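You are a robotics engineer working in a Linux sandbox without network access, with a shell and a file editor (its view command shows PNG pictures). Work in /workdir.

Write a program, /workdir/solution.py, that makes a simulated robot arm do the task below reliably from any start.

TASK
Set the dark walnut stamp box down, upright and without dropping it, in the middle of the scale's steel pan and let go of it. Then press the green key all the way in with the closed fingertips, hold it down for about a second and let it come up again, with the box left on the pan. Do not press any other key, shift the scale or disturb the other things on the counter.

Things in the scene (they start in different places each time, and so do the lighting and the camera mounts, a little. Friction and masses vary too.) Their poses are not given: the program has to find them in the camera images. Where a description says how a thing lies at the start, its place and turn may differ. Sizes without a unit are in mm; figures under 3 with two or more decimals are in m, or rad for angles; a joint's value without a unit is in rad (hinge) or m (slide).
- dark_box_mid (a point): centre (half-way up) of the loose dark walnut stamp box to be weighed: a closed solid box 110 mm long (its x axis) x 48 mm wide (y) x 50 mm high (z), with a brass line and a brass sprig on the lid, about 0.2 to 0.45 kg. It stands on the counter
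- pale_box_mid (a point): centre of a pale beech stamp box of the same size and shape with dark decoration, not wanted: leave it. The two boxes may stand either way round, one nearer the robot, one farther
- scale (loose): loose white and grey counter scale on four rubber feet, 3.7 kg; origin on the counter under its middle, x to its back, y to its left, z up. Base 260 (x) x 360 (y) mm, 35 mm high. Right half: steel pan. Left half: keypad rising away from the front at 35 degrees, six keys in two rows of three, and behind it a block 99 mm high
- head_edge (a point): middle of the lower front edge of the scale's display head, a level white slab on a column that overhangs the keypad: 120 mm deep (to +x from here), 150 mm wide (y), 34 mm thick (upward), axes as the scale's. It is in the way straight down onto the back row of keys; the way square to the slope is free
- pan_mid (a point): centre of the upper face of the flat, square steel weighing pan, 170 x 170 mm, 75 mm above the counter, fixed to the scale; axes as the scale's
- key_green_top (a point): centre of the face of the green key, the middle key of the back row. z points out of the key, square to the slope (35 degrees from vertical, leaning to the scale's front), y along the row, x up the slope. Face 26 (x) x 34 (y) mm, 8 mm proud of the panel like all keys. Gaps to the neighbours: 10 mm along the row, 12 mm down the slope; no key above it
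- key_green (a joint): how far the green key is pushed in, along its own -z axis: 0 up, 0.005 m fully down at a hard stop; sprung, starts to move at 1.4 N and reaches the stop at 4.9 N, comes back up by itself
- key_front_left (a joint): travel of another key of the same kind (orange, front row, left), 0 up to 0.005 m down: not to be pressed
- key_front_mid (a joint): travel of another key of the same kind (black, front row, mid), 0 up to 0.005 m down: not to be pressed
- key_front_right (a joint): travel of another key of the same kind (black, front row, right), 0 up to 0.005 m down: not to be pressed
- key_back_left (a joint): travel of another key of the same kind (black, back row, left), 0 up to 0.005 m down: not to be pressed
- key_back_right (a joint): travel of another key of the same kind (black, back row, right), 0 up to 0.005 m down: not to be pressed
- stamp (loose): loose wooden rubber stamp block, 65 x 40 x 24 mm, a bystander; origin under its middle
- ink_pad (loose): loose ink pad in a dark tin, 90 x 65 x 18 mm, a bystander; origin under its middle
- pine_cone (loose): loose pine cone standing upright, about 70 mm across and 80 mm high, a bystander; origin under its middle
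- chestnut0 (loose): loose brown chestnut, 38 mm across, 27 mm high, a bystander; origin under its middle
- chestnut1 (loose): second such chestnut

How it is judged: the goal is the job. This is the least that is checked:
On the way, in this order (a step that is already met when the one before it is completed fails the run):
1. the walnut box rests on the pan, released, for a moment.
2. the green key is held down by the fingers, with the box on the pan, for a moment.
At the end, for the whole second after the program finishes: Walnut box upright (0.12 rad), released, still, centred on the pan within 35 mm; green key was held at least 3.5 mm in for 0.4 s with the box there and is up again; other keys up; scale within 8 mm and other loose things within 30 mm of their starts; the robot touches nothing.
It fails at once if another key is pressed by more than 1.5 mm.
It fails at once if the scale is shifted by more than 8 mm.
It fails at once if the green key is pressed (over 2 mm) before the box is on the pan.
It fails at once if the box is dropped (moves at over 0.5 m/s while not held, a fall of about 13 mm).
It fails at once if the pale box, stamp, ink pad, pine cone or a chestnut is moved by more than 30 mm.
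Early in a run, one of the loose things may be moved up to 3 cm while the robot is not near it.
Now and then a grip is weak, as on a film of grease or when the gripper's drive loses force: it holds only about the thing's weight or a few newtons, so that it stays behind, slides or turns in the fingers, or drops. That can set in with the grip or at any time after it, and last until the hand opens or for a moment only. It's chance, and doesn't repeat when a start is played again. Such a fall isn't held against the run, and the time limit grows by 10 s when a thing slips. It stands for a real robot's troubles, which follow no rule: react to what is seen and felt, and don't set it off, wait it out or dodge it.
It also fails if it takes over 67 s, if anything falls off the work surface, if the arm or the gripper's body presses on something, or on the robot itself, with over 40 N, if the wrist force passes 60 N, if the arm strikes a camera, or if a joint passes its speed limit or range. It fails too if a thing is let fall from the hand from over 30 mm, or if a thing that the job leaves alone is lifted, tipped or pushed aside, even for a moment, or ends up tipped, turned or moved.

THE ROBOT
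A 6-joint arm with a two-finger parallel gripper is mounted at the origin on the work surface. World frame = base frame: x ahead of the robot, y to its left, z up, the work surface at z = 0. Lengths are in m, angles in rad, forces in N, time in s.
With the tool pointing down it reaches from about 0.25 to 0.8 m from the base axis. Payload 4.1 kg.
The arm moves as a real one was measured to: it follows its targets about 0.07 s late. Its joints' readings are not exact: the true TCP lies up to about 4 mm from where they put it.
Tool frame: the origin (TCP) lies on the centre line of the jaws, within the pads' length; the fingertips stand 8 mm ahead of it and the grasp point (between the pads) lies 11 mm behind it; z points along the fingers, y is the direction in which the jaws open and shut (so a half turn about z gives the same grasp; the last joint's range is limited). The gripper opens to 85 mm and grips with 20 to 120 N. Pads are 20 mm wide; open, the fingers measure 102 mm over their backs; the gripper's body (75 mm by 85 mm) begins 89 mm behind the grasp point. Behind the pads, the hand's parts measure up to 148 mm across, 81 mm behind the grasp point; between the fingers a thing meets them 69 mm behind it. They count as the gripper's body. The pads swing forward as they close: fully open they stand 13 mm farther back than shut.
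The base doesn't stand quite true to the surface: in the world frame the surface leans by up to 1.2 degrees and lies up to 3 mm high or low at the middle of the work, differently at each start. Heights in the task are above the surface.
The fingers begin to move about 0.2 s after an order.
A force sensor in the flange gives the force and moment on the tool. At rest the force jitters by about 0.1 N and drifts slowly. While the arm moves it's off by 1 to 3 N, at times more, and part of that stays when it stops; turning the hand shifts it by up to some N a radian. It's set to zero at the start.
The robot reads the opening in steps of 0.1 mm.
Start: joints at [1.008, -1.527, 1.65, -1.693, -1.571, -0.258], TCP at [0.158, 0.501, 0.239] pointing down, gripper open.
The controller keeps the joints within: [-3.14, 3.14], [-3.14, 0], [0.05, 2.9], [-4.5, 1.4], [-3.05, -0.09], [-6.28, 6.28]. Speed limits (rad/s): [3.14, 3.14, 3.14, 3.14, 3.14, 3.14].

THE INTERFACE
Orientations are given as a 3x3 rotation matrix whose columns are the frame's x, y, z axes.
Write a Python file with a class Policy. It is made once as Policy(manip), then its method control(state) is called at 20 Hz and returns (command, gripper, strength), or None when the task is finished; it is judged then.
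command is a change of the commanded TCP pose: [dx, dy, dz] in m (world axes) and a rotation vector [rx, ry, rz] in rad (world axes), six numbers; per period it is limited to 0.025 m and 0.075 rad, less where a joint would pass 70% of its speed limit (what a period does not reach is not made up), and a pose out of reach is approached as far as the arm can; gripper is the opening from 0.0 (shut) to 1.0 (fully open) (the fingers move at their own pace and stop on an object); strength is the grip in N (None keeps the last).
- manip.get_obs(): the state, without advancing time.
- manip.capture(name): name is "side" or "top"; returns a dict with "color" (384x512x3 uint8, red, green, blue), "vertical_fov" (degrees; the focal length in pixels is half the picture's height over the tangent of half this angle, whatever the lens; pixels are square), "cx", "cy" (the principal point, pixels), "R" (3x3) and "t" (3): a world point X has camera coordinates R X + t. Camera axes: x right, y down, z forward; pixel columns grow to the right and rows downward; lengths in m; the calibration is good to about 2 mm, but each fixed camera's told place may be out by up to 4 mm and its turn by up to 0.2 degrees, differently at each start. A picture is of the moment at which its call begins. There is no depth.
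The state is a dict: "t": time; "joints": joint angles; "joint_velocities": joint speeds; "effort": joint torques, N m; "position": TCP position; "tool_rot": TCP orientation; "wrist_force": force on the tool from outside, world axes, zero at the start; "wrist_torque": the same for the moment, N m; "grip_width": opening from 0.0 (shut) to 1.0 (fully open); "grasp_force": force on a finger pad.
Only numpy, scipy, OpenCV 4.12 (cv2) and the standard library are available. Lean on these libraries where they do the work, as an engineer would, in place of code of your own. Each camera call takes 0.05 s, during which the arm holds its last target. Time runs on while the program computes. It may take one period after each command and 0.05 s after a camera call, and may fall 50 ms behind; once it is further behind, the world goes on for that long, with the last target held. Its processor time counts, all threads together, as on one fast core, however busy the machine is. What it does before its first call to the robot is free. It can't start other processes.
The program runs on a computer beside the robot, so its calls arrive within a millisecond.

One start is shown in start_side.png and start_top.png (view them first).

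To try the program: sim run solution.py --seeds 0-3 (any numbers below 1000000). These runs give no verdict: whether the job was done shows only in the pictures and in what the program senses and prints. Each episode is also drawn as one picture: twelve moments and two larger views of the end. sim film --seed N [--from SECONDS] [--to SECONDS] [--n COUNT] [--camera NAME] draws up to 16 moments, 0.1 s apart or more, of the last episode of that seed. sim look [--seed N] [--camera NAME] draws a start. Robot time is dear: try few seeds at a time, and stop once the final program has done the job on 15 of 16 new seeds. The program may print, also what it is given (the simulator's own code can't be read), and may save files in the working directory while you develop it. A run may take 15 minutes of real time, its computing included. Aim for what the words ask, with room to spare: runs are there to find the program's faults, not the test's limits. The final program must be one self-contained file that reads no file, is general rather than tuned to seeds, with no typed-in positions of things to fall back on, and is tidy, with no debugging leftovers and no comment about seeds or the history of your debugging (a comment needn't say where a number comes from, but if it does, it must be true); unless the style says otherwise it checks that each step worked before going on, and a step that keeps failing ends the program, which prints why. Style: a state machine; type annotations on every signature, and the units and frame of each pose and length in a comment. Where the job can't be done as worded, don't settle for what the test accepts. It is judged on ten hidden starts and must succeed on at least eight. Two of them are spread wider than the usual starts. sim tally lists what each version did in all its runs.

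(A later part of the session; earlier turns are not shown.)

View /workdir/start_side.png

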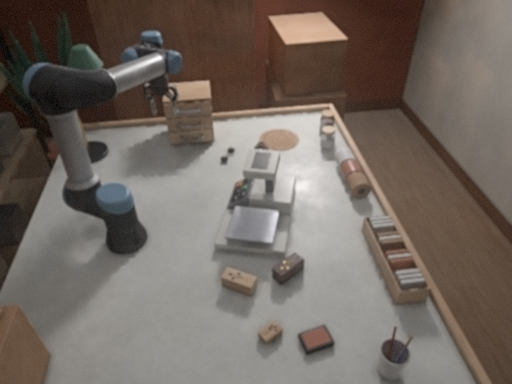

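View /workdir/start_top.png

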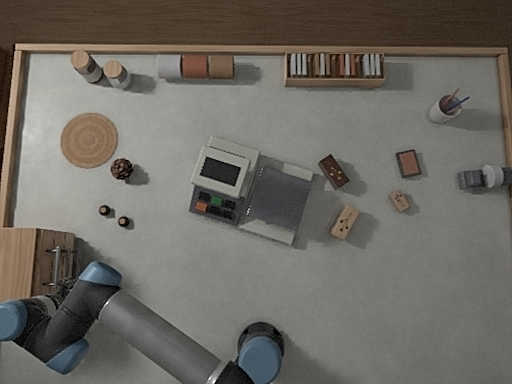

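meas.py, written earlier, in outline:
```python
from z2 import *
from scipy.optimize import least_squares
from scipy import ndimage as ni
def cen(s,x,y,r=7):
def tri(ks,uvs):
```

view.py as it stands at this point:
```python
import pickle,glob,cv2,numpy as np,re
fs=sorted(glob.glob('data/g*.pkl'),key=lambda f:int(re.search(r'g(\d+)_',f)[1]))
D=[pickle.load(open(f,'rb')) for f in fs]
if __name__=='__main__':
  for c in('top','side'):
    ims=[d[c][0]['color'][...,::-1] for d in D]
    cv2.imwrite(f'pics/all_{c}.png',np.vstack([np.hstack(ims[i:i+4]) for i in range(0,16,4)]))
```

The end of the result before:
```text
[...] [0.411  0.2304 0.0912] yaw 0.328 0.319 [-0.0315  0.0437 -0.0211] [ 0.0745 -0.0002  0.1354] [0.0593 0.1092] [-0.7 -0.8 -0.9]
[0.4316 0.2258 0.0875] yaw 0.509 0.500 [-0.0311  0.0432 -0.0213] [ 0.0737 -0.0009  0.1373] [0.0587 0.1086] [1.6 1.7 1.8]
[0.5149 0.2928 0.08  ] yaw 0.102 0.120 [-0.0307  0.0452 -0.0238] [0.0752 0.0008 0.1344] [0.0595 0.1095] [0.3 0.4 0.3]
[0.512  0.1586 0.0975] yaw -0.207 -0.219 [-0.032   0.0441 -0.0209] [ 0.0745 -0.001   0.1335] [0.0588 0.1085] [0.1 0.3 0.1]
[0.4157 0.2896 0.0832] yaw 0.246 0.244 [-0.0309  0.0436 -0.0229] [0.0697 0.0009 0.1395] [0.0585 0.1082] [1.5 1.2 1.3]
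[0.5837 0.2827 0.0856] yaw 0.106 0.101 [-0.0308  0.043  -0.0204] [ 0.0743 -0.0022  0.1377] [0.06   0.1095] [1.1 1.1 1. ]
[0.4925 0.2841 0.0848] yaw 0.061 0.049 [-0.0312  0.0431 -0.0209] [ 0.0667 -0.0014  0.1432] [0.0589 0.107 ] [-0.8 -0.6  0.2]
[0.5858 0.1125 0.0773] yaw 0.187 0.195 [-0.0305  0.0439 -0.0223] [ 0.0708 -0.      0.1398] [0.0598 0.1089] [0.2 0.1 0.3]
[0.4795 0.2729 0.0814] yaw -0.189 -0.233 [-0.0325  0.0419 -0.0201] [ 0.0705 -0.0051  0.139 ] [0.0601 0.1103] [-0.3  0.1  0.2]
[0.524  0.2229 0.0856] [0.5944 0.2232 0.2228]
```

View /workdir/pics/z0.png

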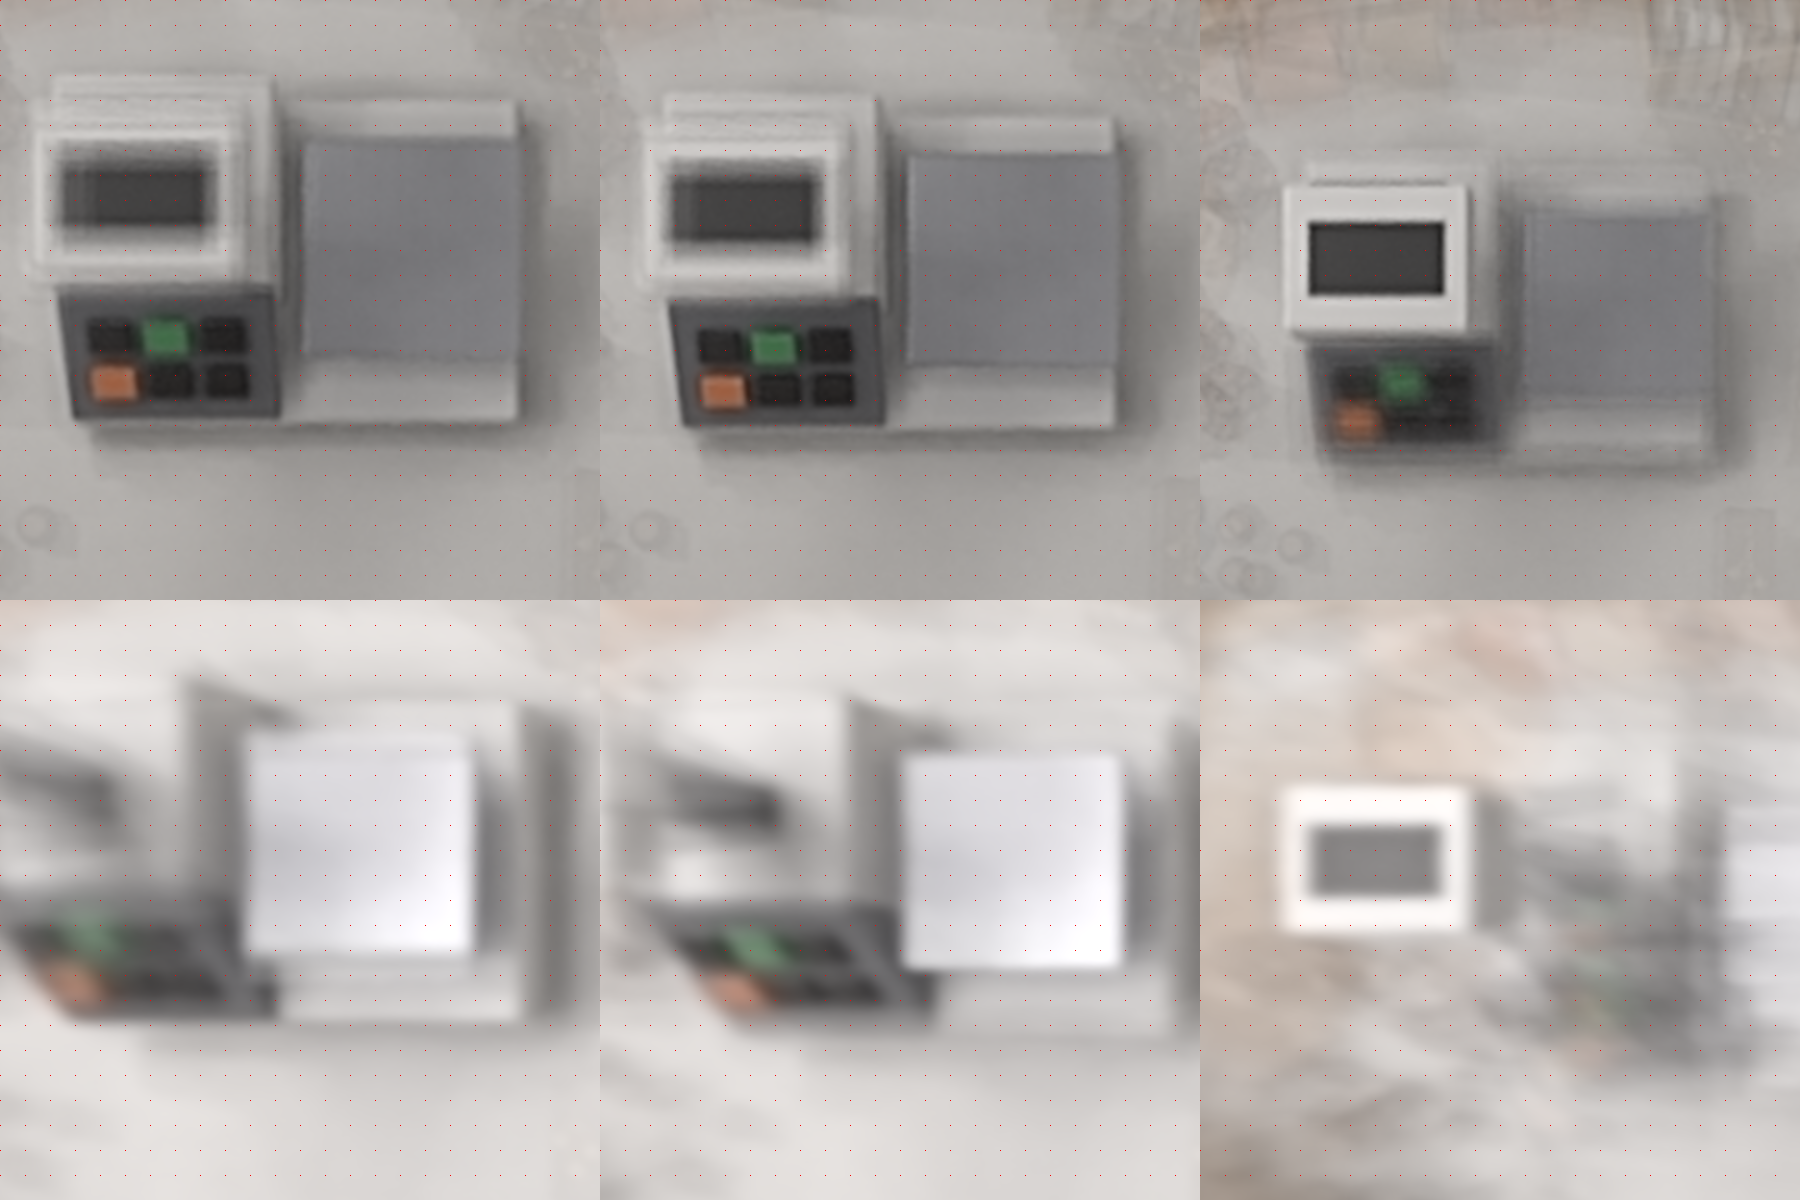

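```bash
cd /workdir; cat > col.py <<'E'
from meas import *
dark=[(339,174),(344,153),(362,205),(348,179),(321,174),(344,191),(380,190),(365,223),(338,222),(380,181),(322,139),(352,154),(345,143),(375,255),(335,188),(376,215)]
pale=[(353,215),(350,218),(344,164),(360,226),(349,211),(366,235),(362,225),(363,160),(363,180),(358,174),(355,201),(357,214),(337,229),(360,159),(362,169),(352,163)]
ink=[(402,173),(402,161),(408,159),(417,157),(415,178),(406,181),(426,165),(399,170),(404,160),(415,178),(413,163),(408,157),(415,166),(411,157),(405,169),(409,173)]
for d,a,b,c in zip(D,dark,pale,ink):
    im=avg(d,'top'); g=np.stack(np.meshgrid(np.linspace(.25,.7,20),np.linspace(-.5,.5,30),[0]),-1).reshape(-1,3); uv=proj(d['top'][0],g).astype(int)
    m=np.median(im[uv[:,1],uv[:,0]],0); rel=im/m; s=str(m.round())
    for x,y in(a,b,c):
        r=np.median(rel[y-5:y+6,x-4:x+5].reshape(-1,3),0); s+=' | %.2f  rb %.2f rg %.2f'%(r[1],(r[0]-r[2])/(r[0]+r[2]),(r[0]-r[1])/(r[0]+r[1]))
    print(s)
E
python3 col.py
```

```text
[139. 136. 131.] | 0.34  rb 0.25 rg 0.15 | 0.82  rb 0.16 rg 0.09 | 0.53  rb 0.27 rg 0.20
[136. 134. 132.] | 0.37  rb 0.21 rg 0.12 | 0.81  rb 0.19 rg 0.08 | 0.49  rb 0.33 rg 0.22
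[124. 123. 121.] | 0.26  rb 0.35 rg 0.17 | 0.77  rb 0.18 rg 0.08 | 0.53  rb 0.33 rg 0.22
[132. 129. 124.] | 0.40  rb 0.23 rg 0.14 | 0.84  rb 0.17 rg 0.08 | 0.56  rb 0.28 rg 0.20
[128. 126. 126.] | 0.35  rb 0.31 rg 0.15 | 0.68  rb 0.22 rg 0.10 | 0.51  rb 0.33 rg 0.22
[131. 125. 124.] | 0.41  rb 0.21 rg 0.11 | 0.81  rb 0.18 rg 0.07 | 0.50  rb 0.29 rg 0.21
[139. 136. 134.] | 0.30  rb 0.31 rg 0.17 | 0.74  rb 0.20 rg 0.09 | 0.52  rb 0.33 rg 0.23
[114. 112. 112.] | 0.48  rb 0.15 rg 0.08 | 0.78  rb 0.14 rg 0.06 | 0.53  rb 0.28 rg 0.20
[128. 123. 117.] | 0.31  rb 0.29 rg 0.17 | 0.82  rb 0.17 rg 0.09 | 0.51  rb 0.31 rg 0.22
[129. 126. 120.] | 0.34  rb 0.25 rg 0.15 | 0.87  rb 0.14 rg 0.07 | 0.54  rb 0.29 rg 0.20
[128. 124. 121.] | 0.36  rb 0.26 rg 0.13 | 0.82  rb 0.17 rg 0.08 | 0.51  rb 0.32 rg 0.22
[128. 129. 126.] | 0.39  rb 0.19 rg 0.12 | 0.81  rb 0.17 rg 0.08 | 0.57  rb 0.30 rg 0.21
[124. 124. 124.] | 0.42  rb 0.20 rg 0.11 | 0.78  rb 0.17 rg 0.07 | 0.51  rb 0.24 rg 0.17
[137. 134. 128.] | 0.36  rb 0.24 rg 0.12 | 0.75  rb 0.20 rg 0.10 | 0.45  rb 0.31 rg 0.22
[125. 122. 123.] | 0.32  rb 0.25 rg 0.13 | 0.69  rb 0.18 rg 0.08 | 0.46  rb 0.32 rg 0.23
[133. 131. 131.] | 0.41  rb 0.17 rg 0.10 | 0.77  rb 0.14 rg 0.06 | 0.54  rb 0.29 rg 0.21
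```

```bash
cd /workdir; cat > vision_part.py <<'E'
"""Put the walnut stamp box on the scale's pan, then press the scale's green key.

Lengths are in m, angles in rad, forces in N and times in s.  Frames:
  world  the robot's base: x ahead, y to the left, z up
  scale  on the counter under the scale's middle: x to its back, y to its left, z up
  box    the middle of a stamp box: x along its length, z out of its lid
  tool   the TCP: z along the fingers, y the way the jaws open
"""
from __future__ import annotations

import itertools
from dataclasses import dataclass
from enum import Enum, auto
from typing import Any, Callable, Generator, Optional, Sequence

import cv2
import numpy as np
from scipy import ndimage, optimize
from scipy.spatial.transform import Rotation

Array = np.ndarray
UP = np.array([0.0, 0.0, 1.0])  # unit vector, world

# The boxes (m, box frame).
BOX_SIZE = np.array([0.110, 0.048, 0.050])
BOX_CORNERS = np.array(list(itertools.product((-0.5, 0.5), repeat=3))) * BOX_SIZE

# The scale (m, scale frame).  Where its parts sit was measured in camera pictures.
BASE_SIZE = np.array([0.260, 0.360])
PAN_MID = np.array([0.0, -0.095, 0.075])
PAN_SIZE = np.array([0.170, 0.170])
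DISPLAY_MID = np.array([0.0015, 0.095, 0.223])
DISPLAY_CORNERS = np.array(list(itertools.product((-0.03, 0.03), (-0.055, 0.055), (0.0,))))
KEY_SLOPE = np.radians(35.0)
KEY_OUT = np.array([-np.sin(KEY_SLOPE), 0.0, np.cos(KEY_SLOPE)])  # unit vector out of a key
KEY_UPHILL = np.array([np.cos(KEY_SLOPE), 0.0, np.sin(KEY_SLOPE)])  # unit vector up the slope
GREEN_MID = np.array([-0.071, 0.095, 0.086])  # middle of the green key's 8 mm high body
GREEN_FACE = GREEN_MID + 0.004 * KEY_OUT
GREEN_TO_ORANGE = -0.038 * KEY_UPHILL + np.array([0.0, 0.044, 0.0])

# The part of the counter that is searched: the arm's reach ahead of it (m, world).
SEARCH_X, SEARCH_Y = (0.12, 0.84), (-0.72, 0.62)
MAP_CELL = 0.003  # m per cell of the plan view
RAY_ERROR = {"top": 0.004, "side": 0.005}  # typical miss of a camera's line of sight, m
HEIGHT_ERROR = 0.004  # typical distance of the counter from z = 0, m


class Failure(Exception):
    """A step did not work; the message says why."""


@dataclass(frozen=True)
class Pose:
    """Pose of something that stands level."""

    position: Array  # m, world
    yaw: float  # rad about world z

    @property
    def rotation(self) -> Rotation:
        return Rotation.from_euler("z", self.yaw)

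    def to_world(self, points: Array) -> Array:
        """Points in this frame (m) -> world (m)."""
        c, s = np.cos(self.yaw), np.sin(self.yaw)
        return points @ np.array([[c, s, 0.0], [-s, c, 0.0], [0.0, 0.0, 1.0]]) + self.position

    def to_local(self, points: Array) -> Array:
        """World points (m) -> this frame (m)."""
        return Pose(np.zeros(3), -self.yaw).to_world(points - self.position)

    def moved(self, shift: Array, turn: float = 0.0) -> Pose:
        """This pose shifted (m, world axes) and turned (rad)."""
        return Pose(self.position + shift, self.yaw + turn)


def wrap_half_turn(angle: float) -> float:
    """The angle, give or take half turns, within +-pi/2."""
    return (angle + np.pi / 2) % np.pi - np.pi / 2


def ramp(values: Array, low: float, high: float) -> Array:
    """Soft threshold: 0 at `low`, 1 at `high`."""
    return np.clip((values - low) / (high - low), 0.0, 1.0)


def sample(image: Array, pixels: Array) -> Array:
    """Values of a one-channel image at (column, row) positions."""
    return ndimage.map_coordinates(image, [pixels[..., 1], pixels[..., 0]], order=1, mode="nearest")


def plan_grid(height: float) -> Array:
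    """World points (m) of the plan view's cells at a height; rows run along y."""
    x, y = np.meshgrid(np.arange(*SEARCH_X, MAP_CELL), np.arange(*SEARCH_Y, MAP_CELL))
    return np.dstack([x, y, np.full_like(x, height)])


class View:
    """One camera's picture, as colour cues relative to the counter, and its calibration."""

    def __init__(self, name: str, shots: Sequence[dict[str, Any]]) -> None:
        shot = shots[0]
        rgb = np.mean([s["color"] for s in shots], axis=0, dtype=np.float32)
        self.name = name
        self.focal = rgb.shape[0] / 2 / np.tan(np.radians(shot["vertical_fov"]) / 2)  # pixels
        self.centre = np.array([shot["cx"], shot["cy"]])  # pixels
        self.rotation = np.asarray(shot["R"])  # world axes -> camera axes
        self.origin = -self.rotation.T @ np.asarray(shot["t"])  # m, world
        counter = self.project(plan_grid(0.0)[::8, ::8])
        white = np.float32([np.median(sample(rgb[..., c], counter)) for c in range(3)])
        red, green, blue = cv2.split(cv2.GaussianBlur(rgb, (0, 0), 0.6) / white)
        self.light = green
        self.dark = -np.sqrt(blue)
        self.warm = (red - blue) / (red + blue + 0.05)
        self.green = green - (red + blue) / 2
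        self.orange = red - green

    def project(self, points: Array) -> Array:
        """World points (m) -> (column, row) pixels."""
        camera = (points - self.origin) @ self.rotation.T
        return self.focal * camera[..., :2] / camera[..., 2:] + self.centre

    def at_height(self, pixel: Array, height: float) -> Array:
        """The world point (m) seen at a pixel, given its world z (m)."""
        ray = np.append((pixel - self.centre) / self.focal, 1.0) @ self.rotation
        return self.origin + ray * (height - self.origin[2]) / ray[2]

    def plan(self, cue: Array, height: float) -> Array:
        """A cue resampled on plan_grid(height)."""
        return cv2.remap(cue, self.project(plan_grid(height)).astype(np.float32), None, cv2.INTER_LINEAR)

    def contrast(self, cue: Array, corners: Array) -> float:
        """Mean step of a cue across the outline of a convex body (corners in m, world)."""
        hull = cv2.convexHull(self.project(corners).astype(np.float32))[:, 0]
        edges = np.roll(hull, -1, axis=0) - hull
        lengths = np.linalg.norm(edges, axis=1) + 1e-9
        outward = (edges[:, ::-1] * (1, -1) / lengths[:, None])[:, None]
        points = hull[:, None] + edges[:, None] * np.linspace(0.08, 0.92, 14)[:, None]
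        inside, outside = sample(cue, np.stack([points - outward, points + outward]))
        return float(np.average((inside - outside).mean(axis=1), weights=lengths))

    def blob(self, cue: Array, guess: Array, radius: int) -> tuple[Array, float]:
        """Middle (m, world, as high as the guess) and strength of a key-sized spot of a cue
        within `radius` pixels of the guess (m, world)."""
        smooth = cv2.GaussianBlur(cue, (0, 0), 1.5)
        rows, columns = np.indices(cue.shape)
        u, v = self.project(guess)
        near = np.where(np.hypot(columns - u, rows - v) <= radius, smooth, -np.inf)
        v, u = np.unravel_index(near.argmax(), cue.shape)
        peak = float(smooth[v, u])
        if peak <= 0.0:
            return guess, 0.0
        weights = ramp(cue, 0.35 * peak, 0.75 * peak) * (np.hypot(columns - u, rows - v) <= 10)
        return self.at_height(np.array(ndimage.center_of_mass(weights))[::-1], guess[2]), peak


def maximise(score: Callable[[Array], float], axes: Sequence[Array]) -> tuple[Array, float]:
    """Best parameters and their score: a grid over `axes`, then a simplex search."""
    start = max((np.array(p) for p in itertools.product(*axes)), key=score)
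    simplex = np.vstack([start, start + np.diag([(a[1] - a[0]) / 2 for a in axes])])
    best = optimize.minimize(lambda p: -score(p), start, method="Nelder-Mead",
                             options={"initial_simplex": simplex, "xatol": 5e-4, "fatol": 1e-4})
    return best.x, -best.fun


def fit_outline(view: View, cue: Array, corners: Array, guess: Pose, span: float) -> tuple[Pose, float]:
    """Slide a body (corners in m, own frame) up to `span` (m) from the guess, and turn it,
    until its outline fits the cue.  Returns the pose and the outline's contrast."""
    def pose(p: Array) -> Pose:
        return guess.moved(np.array([p[0], p[1], 0.0]), p[2])

    shifts = np.linspace(-span, span, 2 * round(span / 0.005) + 1)
    best, contrast = maximise(lambda p: view.contrast(cue, pose(p).to_world(corners)),
                              (shifts, shifts, np.array([-0.04, 0.04])))
    return pose(best), contrast


def triangulate(sightings: Sequence[tuple[View, Array]], height: float, height_error: float) -> Array:
    """The world point (m) that best fits the lines of sight to points (m, world) and a
    world z (m) known to within `height_error` (m)."""
    weight = np.outer(UP, UP) / height_error**2
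    moment = weight @ (height * UP)
    for view, point in sightings:
        ray = (point - view.origin) / np.linalg.norm(point - view.origin)
        across = (np.eye(3) - np.outer(ray, ray)) / RAY_ERROR[view.name] ** 2
        weight, moment = weight + across, moment + across @ point
    return np.linalg.solve(weight, moment)


def sight_scale(view: View, green_guess: Array, radius: int) -> Optional[Pose]:
    """The scale's pose as one camera sees it, if its green key shows within `radius` pixels
    of the guess (m, world): its place from two coloured keys, its yaw from the display."""
    green, strength = view.blob(view.green, green_guess, radius)
    orange, _ = view.blob(view.orange, green + GREEN_TO_ORANGE, 12)
    between = (orange - green)[:2]
    if strength < 0.04 or abs(np.linalg.norm(between) - np.linalg.norm(GREEN_TO_ORANGE[:2])) > 0.012:
        return None
    yaw = np.arctan2(between[1], between[0]) - np.arctan2(GREEN_TO_ORANGE[1], GREEN_TO_ORANGE[0])
    display_guess = Pose(Pose(green, yaw).to_world(DISPLAY_MID - GREEN_MID), yaw)
    display, contrast = fit_outline(view, view.dark, DISPLAY_CORNERS, display_guess, 0.015)
    if contrast < 0.06:
        return None
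    keys = Pose((green + orange) / 2, display.yaw)
    return Pose(keys.to_world(-GREEN_MID - GREEN_TO_ORANGE / 2), display.yaw)


def sight_scale_from_top(top: View) -> Pose:
    """The scale's pose as the top camera sees it: tries the greenest spots in turn."""
    green = cv2.GaussianBlur(top.plan(top.green, GREEN_MID[2]), (0, 0), 2.0)
    peaks = green == ndimage.maximum_filter(green, 15)
    for guess in plan_grid(GREEN_MID[2])[peaks][np.argsort(-green[peaks])[:3]]:
        scale = sight_scale(top, guess, 3)
        if scale is not None:
            return scale
    raise Failure("the scale's keypad and display are not to be seen")


def find_scale(top: View, side: View, height: float, height_error: float) -> Pose:
    """The scale's pose from both cameras, given the counter's world z under it (m)."""
    from_top = sight_scale_from_top(top)
    from_side = sight_scale(side, from_top.to_world(GREEN_MID), 8)
    sightings = [(view, pose.to_world(GREEN_MID))
                 for view, pose in ((top, from_top), (side, from_side)) if pose is not None]
    green = triangulate(sightings, height + GREEN_MID[2], height_error)
    return Pose(Pose(green, from_top.yaw).to_world(-GREEN_MID), from_top.yaw)


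def search_box(top: View, wood: Array) -> tuple[Array, float, float]:
    """Best match of a box's lid, with bare surroundings, to a 0..1 cue in the top picture.
    Returns its pixel, its yaw and the match (1 is perfect)."""
    height = BOX_SIZE[2]
    plan = top.plan(wood, height)
    offsets = np.arange(-26, 27) * MAP_CELL
    cells = np.dstack([*np.meshgrid(offsets, offsets), np.zeros((len(offsets),) * 2)])
    best = (-np.inf, (0, 0), 0.0)
    for yaw in np.linspace(-np.pi / 2, np.pi / 2, 24, endpoint=False):
        beyond = (np.abs(Pose(np.zeros(3), yaw).to_local(cells)) - BOX_SIZE / 2)[..., :2].max(axis=2)
        lid, ring = beyond < 0.0, (beyond > 0.006) & (beyond < 0.016)
        _, match, _, cell = cv2.minMaxLoc(cv2.filter2D(plan, -1, lid / lid.sum() - ring / ring.sum()))
        best = max(best, (match, cell, yaw))
    match, (column, row), yaw = best
    return top.project(plan_grid(height)[row, column]), yaw, match
E
cat > tv.py <<'E'
import time
from vision_part import *
from view import D
np.set_printoptions(precision=4,suppress=True,linewidth=200)
tiles=[]
def draw(im,v,pose,col,C=BOX_CORNERS):
    h=cv2.convexHull(((v.project(pose.to_world(C))+.5)*4-.5).astype('f4')); cv2.polylines(im,[(h*16).astype('i4')],True,col,1,cv2.LINE_AA,4)
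for d in D:
    t=time.process_time()
    top,side=View('top',d['top'][:2]),View('side',d['side'][:2])
    a=sight_scale_from_top(top); b=sight_scale(side,a.to_world(GREEN_MID),8); sc=find_scale(top,side,0,.004)
    s='%s %.3f d%s %.3f'%(sc.position,sc.yaw,((b.to_world(GREEN_MID)-a.to_world(GREEN_MID))[:2]*1e3).round(),b.yaw-a.yaw) if b else 'NOSIDE'
    ims=[cv2.resize(d[c][0]['color'][...,::-1],None,fx=4,fy=4,interpolation=cv2.INTER_CUBIC) for c in('top','side')]
    wood=ramp(top.warm,.05,.11); sh=ramp(top.light,.52,.64)
    for nm,cue,ec in(('w',wood*(1-sh),'dark'),('p',wood*sh,'warm')):
        px,yaw,m=search_box(top,cue); g=Pose(top.at_height(px,.04)*[1,1,0]+[0,0,.025],yaw)
        p,c=fit_outline(top,getattr(top,ec),BOX_CORNERS,g,.005); q,c2=fit_outline(side,getattr(side,ec),BOX_CORNERS,p,.02)
        s+=' | %s m%.2f c%.2f %.2f %s d%s %.3f'%(nm,m,c,c2,p.position[:2].round(2),((q.position-p.position)[:2]*1e3).round(),q.yaw-p.yaw)
        draw(ims[0],top,p,(0,255,0));draw(ims[1],side,q,(0,255,0))
        if nm=='w':
            w=p; c2_=cue.copy(); cv2.circle(c2_,tuple(px.astype(int)),20,0,-1); s+=' 2nd %.2f'%search_box(top,c2_)[2]
    print(s,'%.2f'%(time.process_time()-t))
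    tiles.append(np.hstack([im[y-120:y+120,x-120:x+120] for im,v in zip(ims,(top,side)) for x,y in[(v.project(w.position)*4).astype(int)]]))
cv2.imwrite('pics/z0.png',np.vstack([np.hstack(tiles[i:i+4]) for i in range(0,16,4)]))
E
OMP_NUM_THREADS=1 python3 tv.py
```

View /workdir/pics/z0.png

```text
[0.6432 0.0323 0.0006] -0.383 d[-6.  2.] 0.021 | w m0.90 c0.31 0.20 [ 0.56 -0.26] d[-5.  0.] -0.013 2nd 0.54 | p m0.94 c0.06 0.05 [ 0.42 -0.31] d[-3.  3.] -0.032 0.57
[ 0.6821  0.0756 -0.0036] -0.158 d[  4. -19.] -0.022 | w m0.83 c0.24 0.19 [ 0.63 -0.27] d[  4. -17.] -0.068 2nd 0.71 | p m0.93 c0.07 0.06 [ 0.41 -0.28] d[ 4. -8.] -0.059 0.51
[0.5675 0.0841 0.0008] 0.000 d[-0.  5.] 0.009 | w m0.92 c0.31 0.19 [ 0.45 -0.33] d[ 4. -7.] 0.006 2nd 0.59 | p m0.90 c0.06 0.05 [ 0.58 -0.28] d[ 4. -1.] -0.070 0.49
[ 0.6189  0.1384 -0.0016] 0.106 d[ 0. -9.] 0.000 | w m0.85 c0.21 0.18 [ 0.53 -0.26] d[ 0. -5.] 0.007 2nd 0.57 | p m0.90 c0.06 0.05 [ 0.37 -0.3 ] d[ 3. -3.] 0.008 0.47
[0.6732 0.0732 0.0007] -0.105 d[-4.  3.] -0.007 | w m0.86 c0.21 0.14 [ 0.57 -0.2 ] d[0. 3.] 0.016 2nd 0.62 | p m0.90 c0.07 0.06 [ 0.45 -0.3 ] d[0. 1.] -0.012 0.46
[0.568  0.0863 0.0007] -0.289 d[-1.  4.] 0.003 | w m0.82 c0.23 0.13 [ 0.53 -0.26] d[2. 5.] 0.004 2nd 0.69 | p m0.86 c0.07 0.04 [ 0.39 -0.34] d[1. 7.] -0.009 0.47
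[0.6176 0.2212 0.0019] 0.065 d[-4. 10.] -0.008 | w m0.87 c0.31 0.19 [ 0.52 -0.37] d[-2. -1.] 0.014 2nd 0.56 | p m0.89 c0.06 0.05 [ 0.4  -0.31] d[-2.  1.] 0.029 0.46
[0.5083 0.164  0.001 ] 0.320 d[4. 7.] -0.020 | w m0.75 c0.21 0.20 [ 0.41 -0.35] d[2. 6.] -0.047 2nd 0.67 | p m0.93 c0.06 0.06 [ 0.62 -0.35] d[1. 6.] -0.019 0.47
[0.5394 0.1758 0.0003] 0.494 d[-12.  -1.] -0.011 | w m0.93 c0.33 0.16 [ 0.4  -0.25] d[-10.   2.] -0.007 2nd 0.72 | p m0.90 c0.06 0.04 [ 0.54 -0.34] d[-9.  7.] -0.068 0.47
[ 0.5965  0.2055 -0.0015] 0.123 d[-2. -9.] -0.010 | w m0.92 c0.32 0.11 [ 0.55 -0.41] d[ 0. -3.] 0.018 2nd 0.53 | p m0.91 c0.05 0.03 [ 0.57 -0.33] d[1. 1.] 0.004 0.46
[0.5605 0.0536 0.0024] -0.225 d[-2. 13.] 0.009 | w m0.81 c0.22 0.11 [ 0.67 -0.21] d[-0.  4.] -0.019 2nd 0.63 | p m0.86 c0.06 0.03 [ 0.46 -0.32] d[-0.  7.] -0.052 0.47
[ 0.5066  0.2124 -0.0006] 0.236 d[-9. -5.] 0.004 | w m0.81 c0.22 0.19 [ 0.63 -0.3 ] d[-2.  9.] 0.013 2nd 0.52 | p m0.92 c0.07 0.06 [ 0.43 -0.32] d[-4.  6.] -0.027 0.48
[ 0.6642  0.195  -0.    ] 0.103 d[-8. -2.] -0.013 | w m0.81 c0.24 0.16 [ 0.66 -0.28] d[-5. -2.] -0.001 2nd 0.67 | p m0.93 c0.06 0.06 [ 0.37 -0.24] d[-7.  5.] -0.001 0.49
NOSIDE | w m0.88 c0.21 0.13 [ 0.29 -0.35] d[ 5. -2.] -0.004 2nd 0.73 | p m0.86 c0.08 0.04 [ 0.61 -0.32] d[4. 5.] -0.008 0.49
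[ 0.6727  0.0303 -0.002 ] 0.191 d[ -1. -11.] -0.005 | w m0.87 c0.22 0.15 [ 0.5  -0.25] d[-0. -4.] 0.056 2nd 0.74 | p m0.90 c0.06 0.04 [ 0.57 -0.34] d[-3. -0.] 0.096 0.48
[ 0.5254  0.1618 -0.0008] -0.234 d[ 2. -4.] 0.022 | w m0.87 c0.25 0.19 [ 0.41 -0.35] d[ -1. -11.] -0.053 2nd 0.51 | p m0.90 c0.06 0.05 [ 0.59 -0.28] d[ 0. -8.] 0.061 0.47
```

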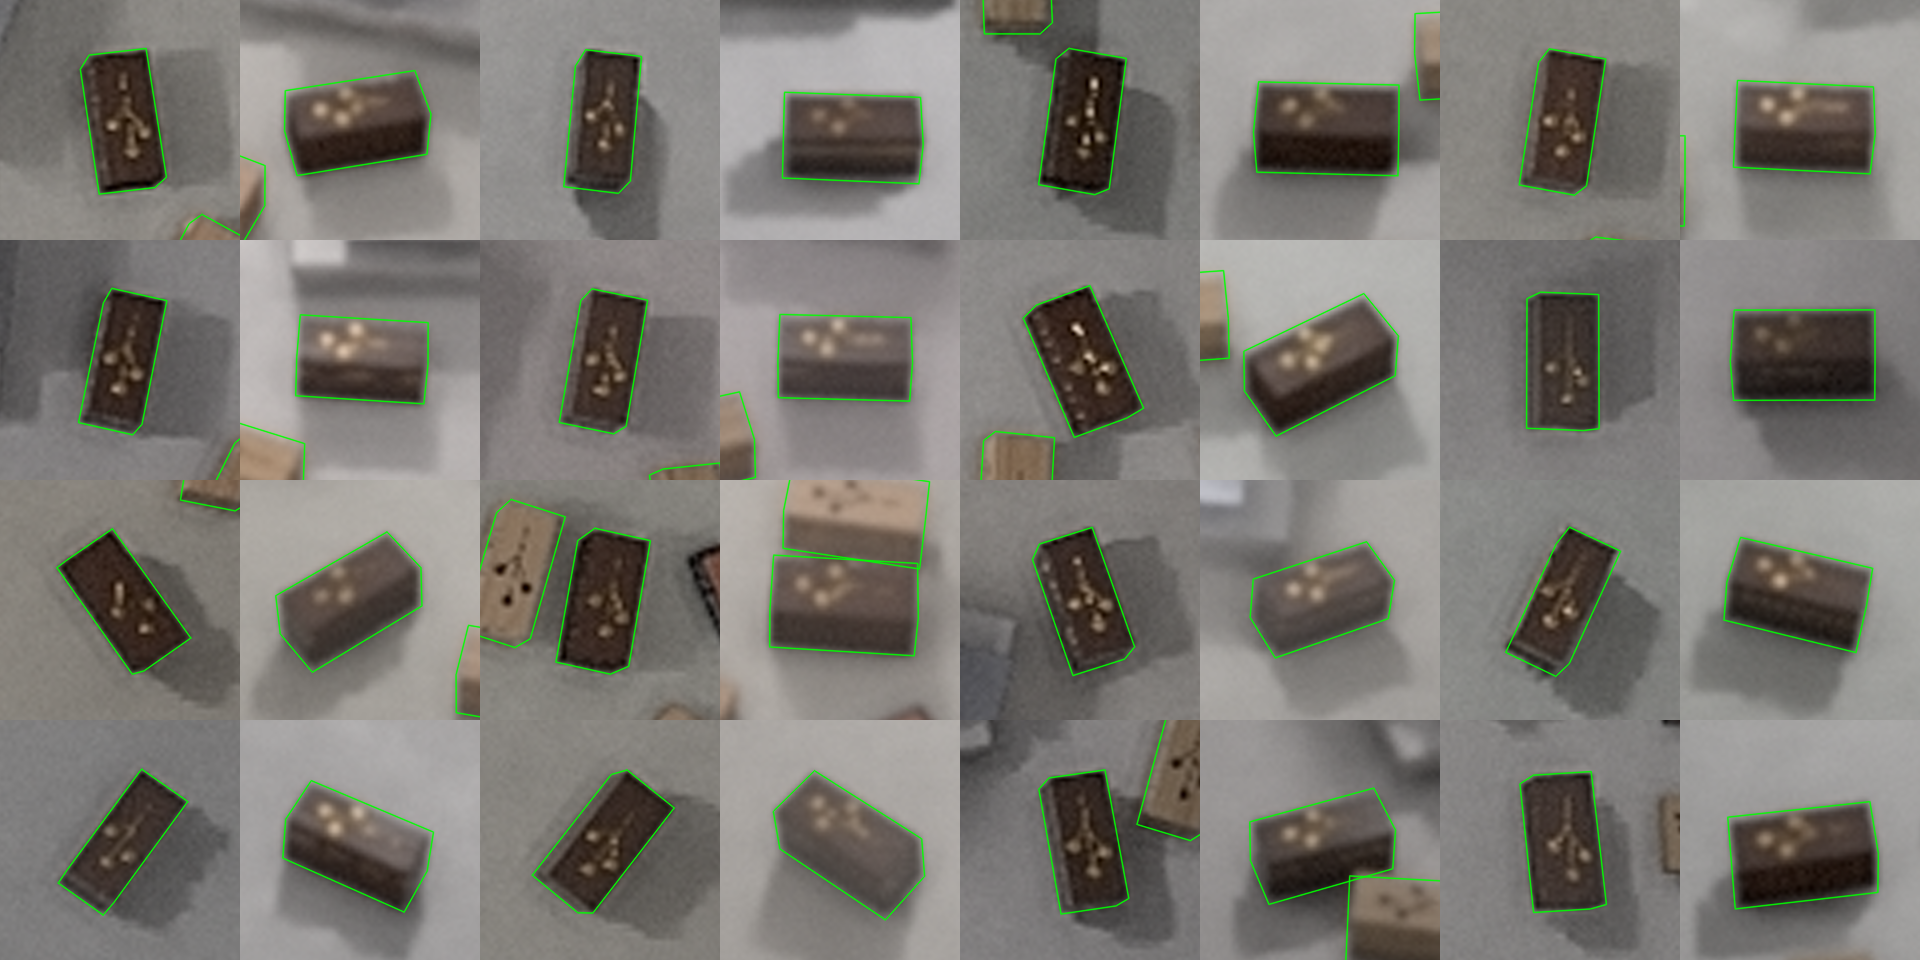

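```bash
cd /workdir; python3 - <<'E'
s=open('vision_part.py').read()
s=s[:s.index('def sight_scale(view')]
s+='''def sight_keys(view: View, green_guess: Array, radius: int) -> Optional[Pose]:
    """The point midway between the green and the orange key, with the scale's rough yaw, if
    the green key shows within `radius` pixels of the guess (m, world)."""
    green, strength = view.blob(view.green, green_guess, radius)
    orange, _ = view.blob(view.orange, green + GREEN_TO_ORANGE, 12)
    seen, known = (orange - green)[:2], GREEN_TO_ORANGE[:2]
    if strength < 0.04 or abs(np.linalg.norm(seen) - np.linalg.norm(known)) > 0.012:
        return None
    return Pose((green + orange) / 2, np.arctan2(seen[1], seen[0]) - np.arctan2(known[1], known[0]))


def sight_scale(top: View) -> Optional[Pose]:
    """The scale as the top camera sees it: placed by the coloured keys, turned by the display."""
    green = cv2.GaussianBlur(top.plan(top.green, GREEN_MID[2]), (0, 0), 2.0)
    peaks = green == ndimage.maximum_filter(green, 15)
    for guess in plan_grid(GREEN_MID[2])[peaks][np.argsort(-green[peaks])[:3]]:
        keys = sight_keys(top, guess, 3)
        if keys is None:
            continue
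        display_guess = Pose(keys.to_world(DISPLAY_MID - KEYS_MID), keys.yaw)
        display, contrast = fit_outline(top, top.dark, DISPLAY_CORNERS, display_guess, 0.015)
        if contrast > 0.12:
            return Pose(Pose(keys.position, display.yaw).to_world(-KEYS_MID), display.yaw)
    return None


def locate_scale(top: View, side: View, from_top: Pose, height: float, height_error: float) -> Pose:
    """The scale's pose from both cameras, given the counter's world z under it (m)."""
    sightings = [(top, from_top.to_world(KEYS_MID))]
    from_side = sight_keys(side, from_top.to_world(GREEN_MID), 8)
    if from_side is not None:
        sightings.append((side, from_side.position))
    keys = triangulate(sightings, height + KEYS_MID[2], height_error)
    return Pose(Pose(keys, from_top.yaw).to_world(-KEYS_MID), from_top.yaw)


def beyond_rectangle(points: Array, size: Array) -> Array:
    """How far (m) points lie outside a rectangle centred on their frame's origin."""
    return (np.abs(points[..., :2]) - size[:2] / 2).max(axis=-1)


def over_pan(scale: Pose, point: Array) -> bool:
    """Whether a point (m, world) is above the pan."""
    return bool(beyond_rectangle(scale.to_local(point) - PAN_MID, PAN_SIZE) < 0.0)


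def lid_candidates(top: View, wood: Array, count: int) -> list[tuple[Array, float, float]]:
    """(pixel, yaw, match) of the best matches of a lid with bare surroundings to a 0..1 cue."""
    plan = top.plan(wood, BOX_SIZE[2])
    offsets = np.arange(-26, 27) * MAP_CELL
    cells = np.dstack([*np.meshgrid(offsets, offsets), np.zeros((len(offsets),) * 2)])
    yaws = np.linspace(-np.pi / 2, np.pi / 2, 18, endpoint=False)
    matches = []
    for yaw in yaws:
        beyond = beyond_rectangle(Pose(np.zeros(3), yaw).to_local(cells), BOX_SIZE)
        lid, ring = beyond < 0.0, (beyond > 0.006) & (beyond < 0.016)
        matches.append(cv2.filter2D(plan, -1, lid / lid.sum() - ring / ring.sum()))
    best, points = np.max(matches, axis=0), plan_grid(BOX_SIZE[2])
    peaks = np.argwhere(best == ndimage.maximum_filter(best, 21))
    peaks = peaks[np.argsort(-best[tuple(peaks.T)])[:count]]
    return [(top.project(points[r, c]), yaws[np.argmax([m[r, c] for m in matches])], best[r, c])
            for r, c in peaks]


@dataclass(frozen=True)
class Box:
    """The walnut box as seen at rest."""

    pose: Pose  # best estimate
    from_top: Pose  # as each camera alone sees it
    from_side: Pose
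    on_pan: bool
    upright: bool


def lid_pixels(top: View, box: Pose) -> Array:
    """Pixels that cover the inner part of a box's upper face."""
    x, y = np.meshgrid(np.linspace(-0.045, 0.045, 40), np.linspace(-0.015, 0.015, 14))
    return top.project(box.to_world(np.dstack([x, y, np.full_like(x, BOX_SIZE[2] / 2)])))


def find_walnut_box(top: View, side: View, scale: Pose) -> Box:
    """The walnut box, on the counter or on the pan.  It is told from other dark brown things by
    its outline in both cameras, and is upright if the brass sprig shows on top."""
    walnut = ramp(top.warm, 0.04, 0.10) * ramp(top.light, 0.66, 0.54)
    found = []
    for pixel, yaw, match in lid_candidates(top, walnut, 3):
        on_pan = over_pan(scale, top.at_height(pixel, PAN_MID[2] + BOX_SIZE[2]))
        height = BOX_SIZE[2] / 2 + (PAN_MID[2] if on_pan else 0.0)
        from_top, top_contrast = fit_outline(top, top.dark, BOX_CORNERS, Pose(top.at_height(pixel, height), yaw), 0.005)
        from_side, side_contrast = fit_outline(side, side.dark, BOX_CORNERS, from_top, 0.02)
        lid = sample(top.light, lid_pixels(top, from_top))
        brass = np.mean(lid > np.median(lid) + 0.1)
        DEBUG.append((match, top_contrast, side_contrast, brass, np.median(lid), from_side.yaw-from_top.yaw))
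        if match > 0.5 and top_contrast > 0.08 and side_contrast > 0.05:
            position = triangulate([(top, from_top.position), (side, from_side.position)], height, HEIGHT_ERROR)
            box = Box(Pose(position, wrap_half_turn(from_top.yaw)), from_top, from_side, on_pan, brass > 0.02)
            found.append((match + top_contrast + side_contrast + min(brass, 0.1) * 2, box))
    if not found:
        raise Failure("the walnut box is not to be seen standing on the counter or the pan")
    return max(found, key=lambda item: item[0])[1]


def sight_pale_box(top: View) -> Optional[Pose]:
    """The pale box as the top camera sees it."""
    pixel, yaw, match = lid_candidates(top, ramp(top.warm, 0.04, 0.10) * ramp(top.light, 0.50, 0.62), 1)[0]
    if match < 0.5:
        return None
    return fit_outline(top, top.warm, BOX_CORNERS, Pose(top.at_height(pixel, BOX_SIZE[2] / 2), yaw), 0.005)[0]
DEBUG=[]
'''
s=s.replace("# The part of the counter","KEYS_MID = GREEN_MID + GREEN_TO_ORANGE / 2  # midway between the green and the orange key\n\n# The part of the counter").replace("0.044, 0.0])\n\nKEYS","0.044, 0.0])\nKEYS")
open('vision_part.py','w').write(s)
E
cat > tv.py <<'E'
import time
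from vision_part import *
from view import D
np.set_printoptions(precision=2,suppress=True,linewidth=200)
for d in D:
    t=time.process_time()
    top,side=View('top',d['top'][:2]),View('side',d['side'][:2])
    a=sight_scale(top); k=sight_keys(side,a.to_world(GREEN_MID),8); sc=locate_scale(top,side,a,0,.004)
    DEBUG.clear(); b=find_walnut_box(top,side,sc)
    print(k is not None,b.pose.position,b.upright,*np.array(DEBUG),'%.2f'%(time.process_time()-t))
E
OMP_NUM_THREADS=1 python3 tv.py
```

```text
True [ 0.56 -0.26  0.03] True [ 0.91  0.31  0.2   0.26  0.34 -0.01] [ 0.62  0.15  0.1   0.28  0.56 -0.04] [0.56 0.05 0.05 0.15 0.47 0.06] 0.23
True [ 0.64 -0.27  0.02] True [ 0.86  0.24  0.19  0.2   0.38 -0.07] [ 0.73  0.3   0.13  0.07  0.5  -0.01] [0.54 0.07 0.14 0.37 0.37 0.4 ] 0.22
True [ 0.45 -0.33  0.02] True [0.93 0.31 0.19 0.25 0.27 0.01] [0.66 0.28 0.11 0.04 0.53 0.01] [0.54 0.1  0.19 0.36 0.32 0.44] 0.21
True [ 0.53 -0.27  0.02] True [0.88 0.21 0.18 0.2  0.4  0.01] [0.56 0.11 0.13 0.36 0.36 0.26] [0.53 0.14 0.1  0.28 0.57 0.04] 0.21
True [ 0.57 -0.2   0.03] True [0.9  0.21 0.14 0.24 0.33 0.02] [ 0.68  0.22  0.11  0.25  0.54 -0.  ] [ 0.54  0.1   0.06  0.13  0.44 -0.08] 0.20
True [ 0.53 -0.26  0.03] True [0.84 0.23 0.13 0.22 0.4  0.  ] [ 0.71  0.23  0.08  0.15  0.51 -0.02] [0.53 0.11 0.12 0.16 0.56 0.43] 0.20
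True [ 0.52 -0.37  0.02] True [0.87 0.31 0.19 0.28 0.31 0.01] [0.62 0.18 0.09 0.27 0.55 0.  ] [0.62 0.12 0.05 0.17 0.4  0.34] 0.19
True [ 0.41 -0.35  0.03] True [ 0.82  0.21  0.2   0.13  0.47 -0.05] [0.71 0.17 0.12 0.1  0.52 0.02] [0.43 0.1  0.07 0.46 0.73 0.53] 0.21
True [ 0.4  -0.25  0.03] True [ 0.93  0.33  0.16  0.15  0.31 -0.01] [0.76 0.17 0.09 0.23 0.52 0.06] [0.76 0.15 0.09 0.1  0.51 0.06] 0.19
True [ 0.55 -0.41  0.02] True [0.93 0.32 0.11 0.2  0.35 0.02] [0.54 0.1  0.08 0.38 0.38 0.08] [ 0.51  0.25  0.09  0.14  0.58 -0.01] 0.19
True [ 0.67 -0.21  0.03] True [ 0.83  0.22  0.11  0.29  0.35 -0.02] [ 0.68  0.2   0.09  0.23  0.53 -0.05] [ 0.49  0.05  0.07  0.31  0.49 -0.35] 0.19
True [ 0.63 -0.3   0.03] True [0.84 0.22 0.19 0.21 0.4  0.02] [0.54 0.08 0.09 0.26 0.23 0.12] [ 0.53  0.14  0.1   0.39  0.41 -0.22] 0.19
True [ 0.66 -0.28  0.02] True [ 0.84  0.24  0.16  0.14  0.42 -0.  ] [0.73 0.15 0.09 0.1  0.53 0.01] [ 0.48  0.07  0.06  0.1   0.48 -0.16] 0.19
True [ 0.29 -0.35  0.02] True [ 0.91  0.21  0.13  0.16  0.33 -0.01] [ 0.7   0.27  0.06  0.11  0.46 -0.06] [ 0.63  0.08  0.06  0.06  0.46 -0.07] 0.18
True [ 0.5  -0.25  0.02] True [0.9  0.22 0.15 0.25 0.33 0.06] [0.75 0.2  0.1  0.2  0.48 0.06] [0.75 0.2  0.1  0.19 0.48 0.07] 0.19
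True [ 0.41 -0.36  0.02] True [ 0.9   0.25  0.19  0.2   0.41 -0.05] [0.61 0.19 0.08 0.07 0.55 0.02] [0.61 0.17 0.09 0.1  0.55 0.01] 0.20
```

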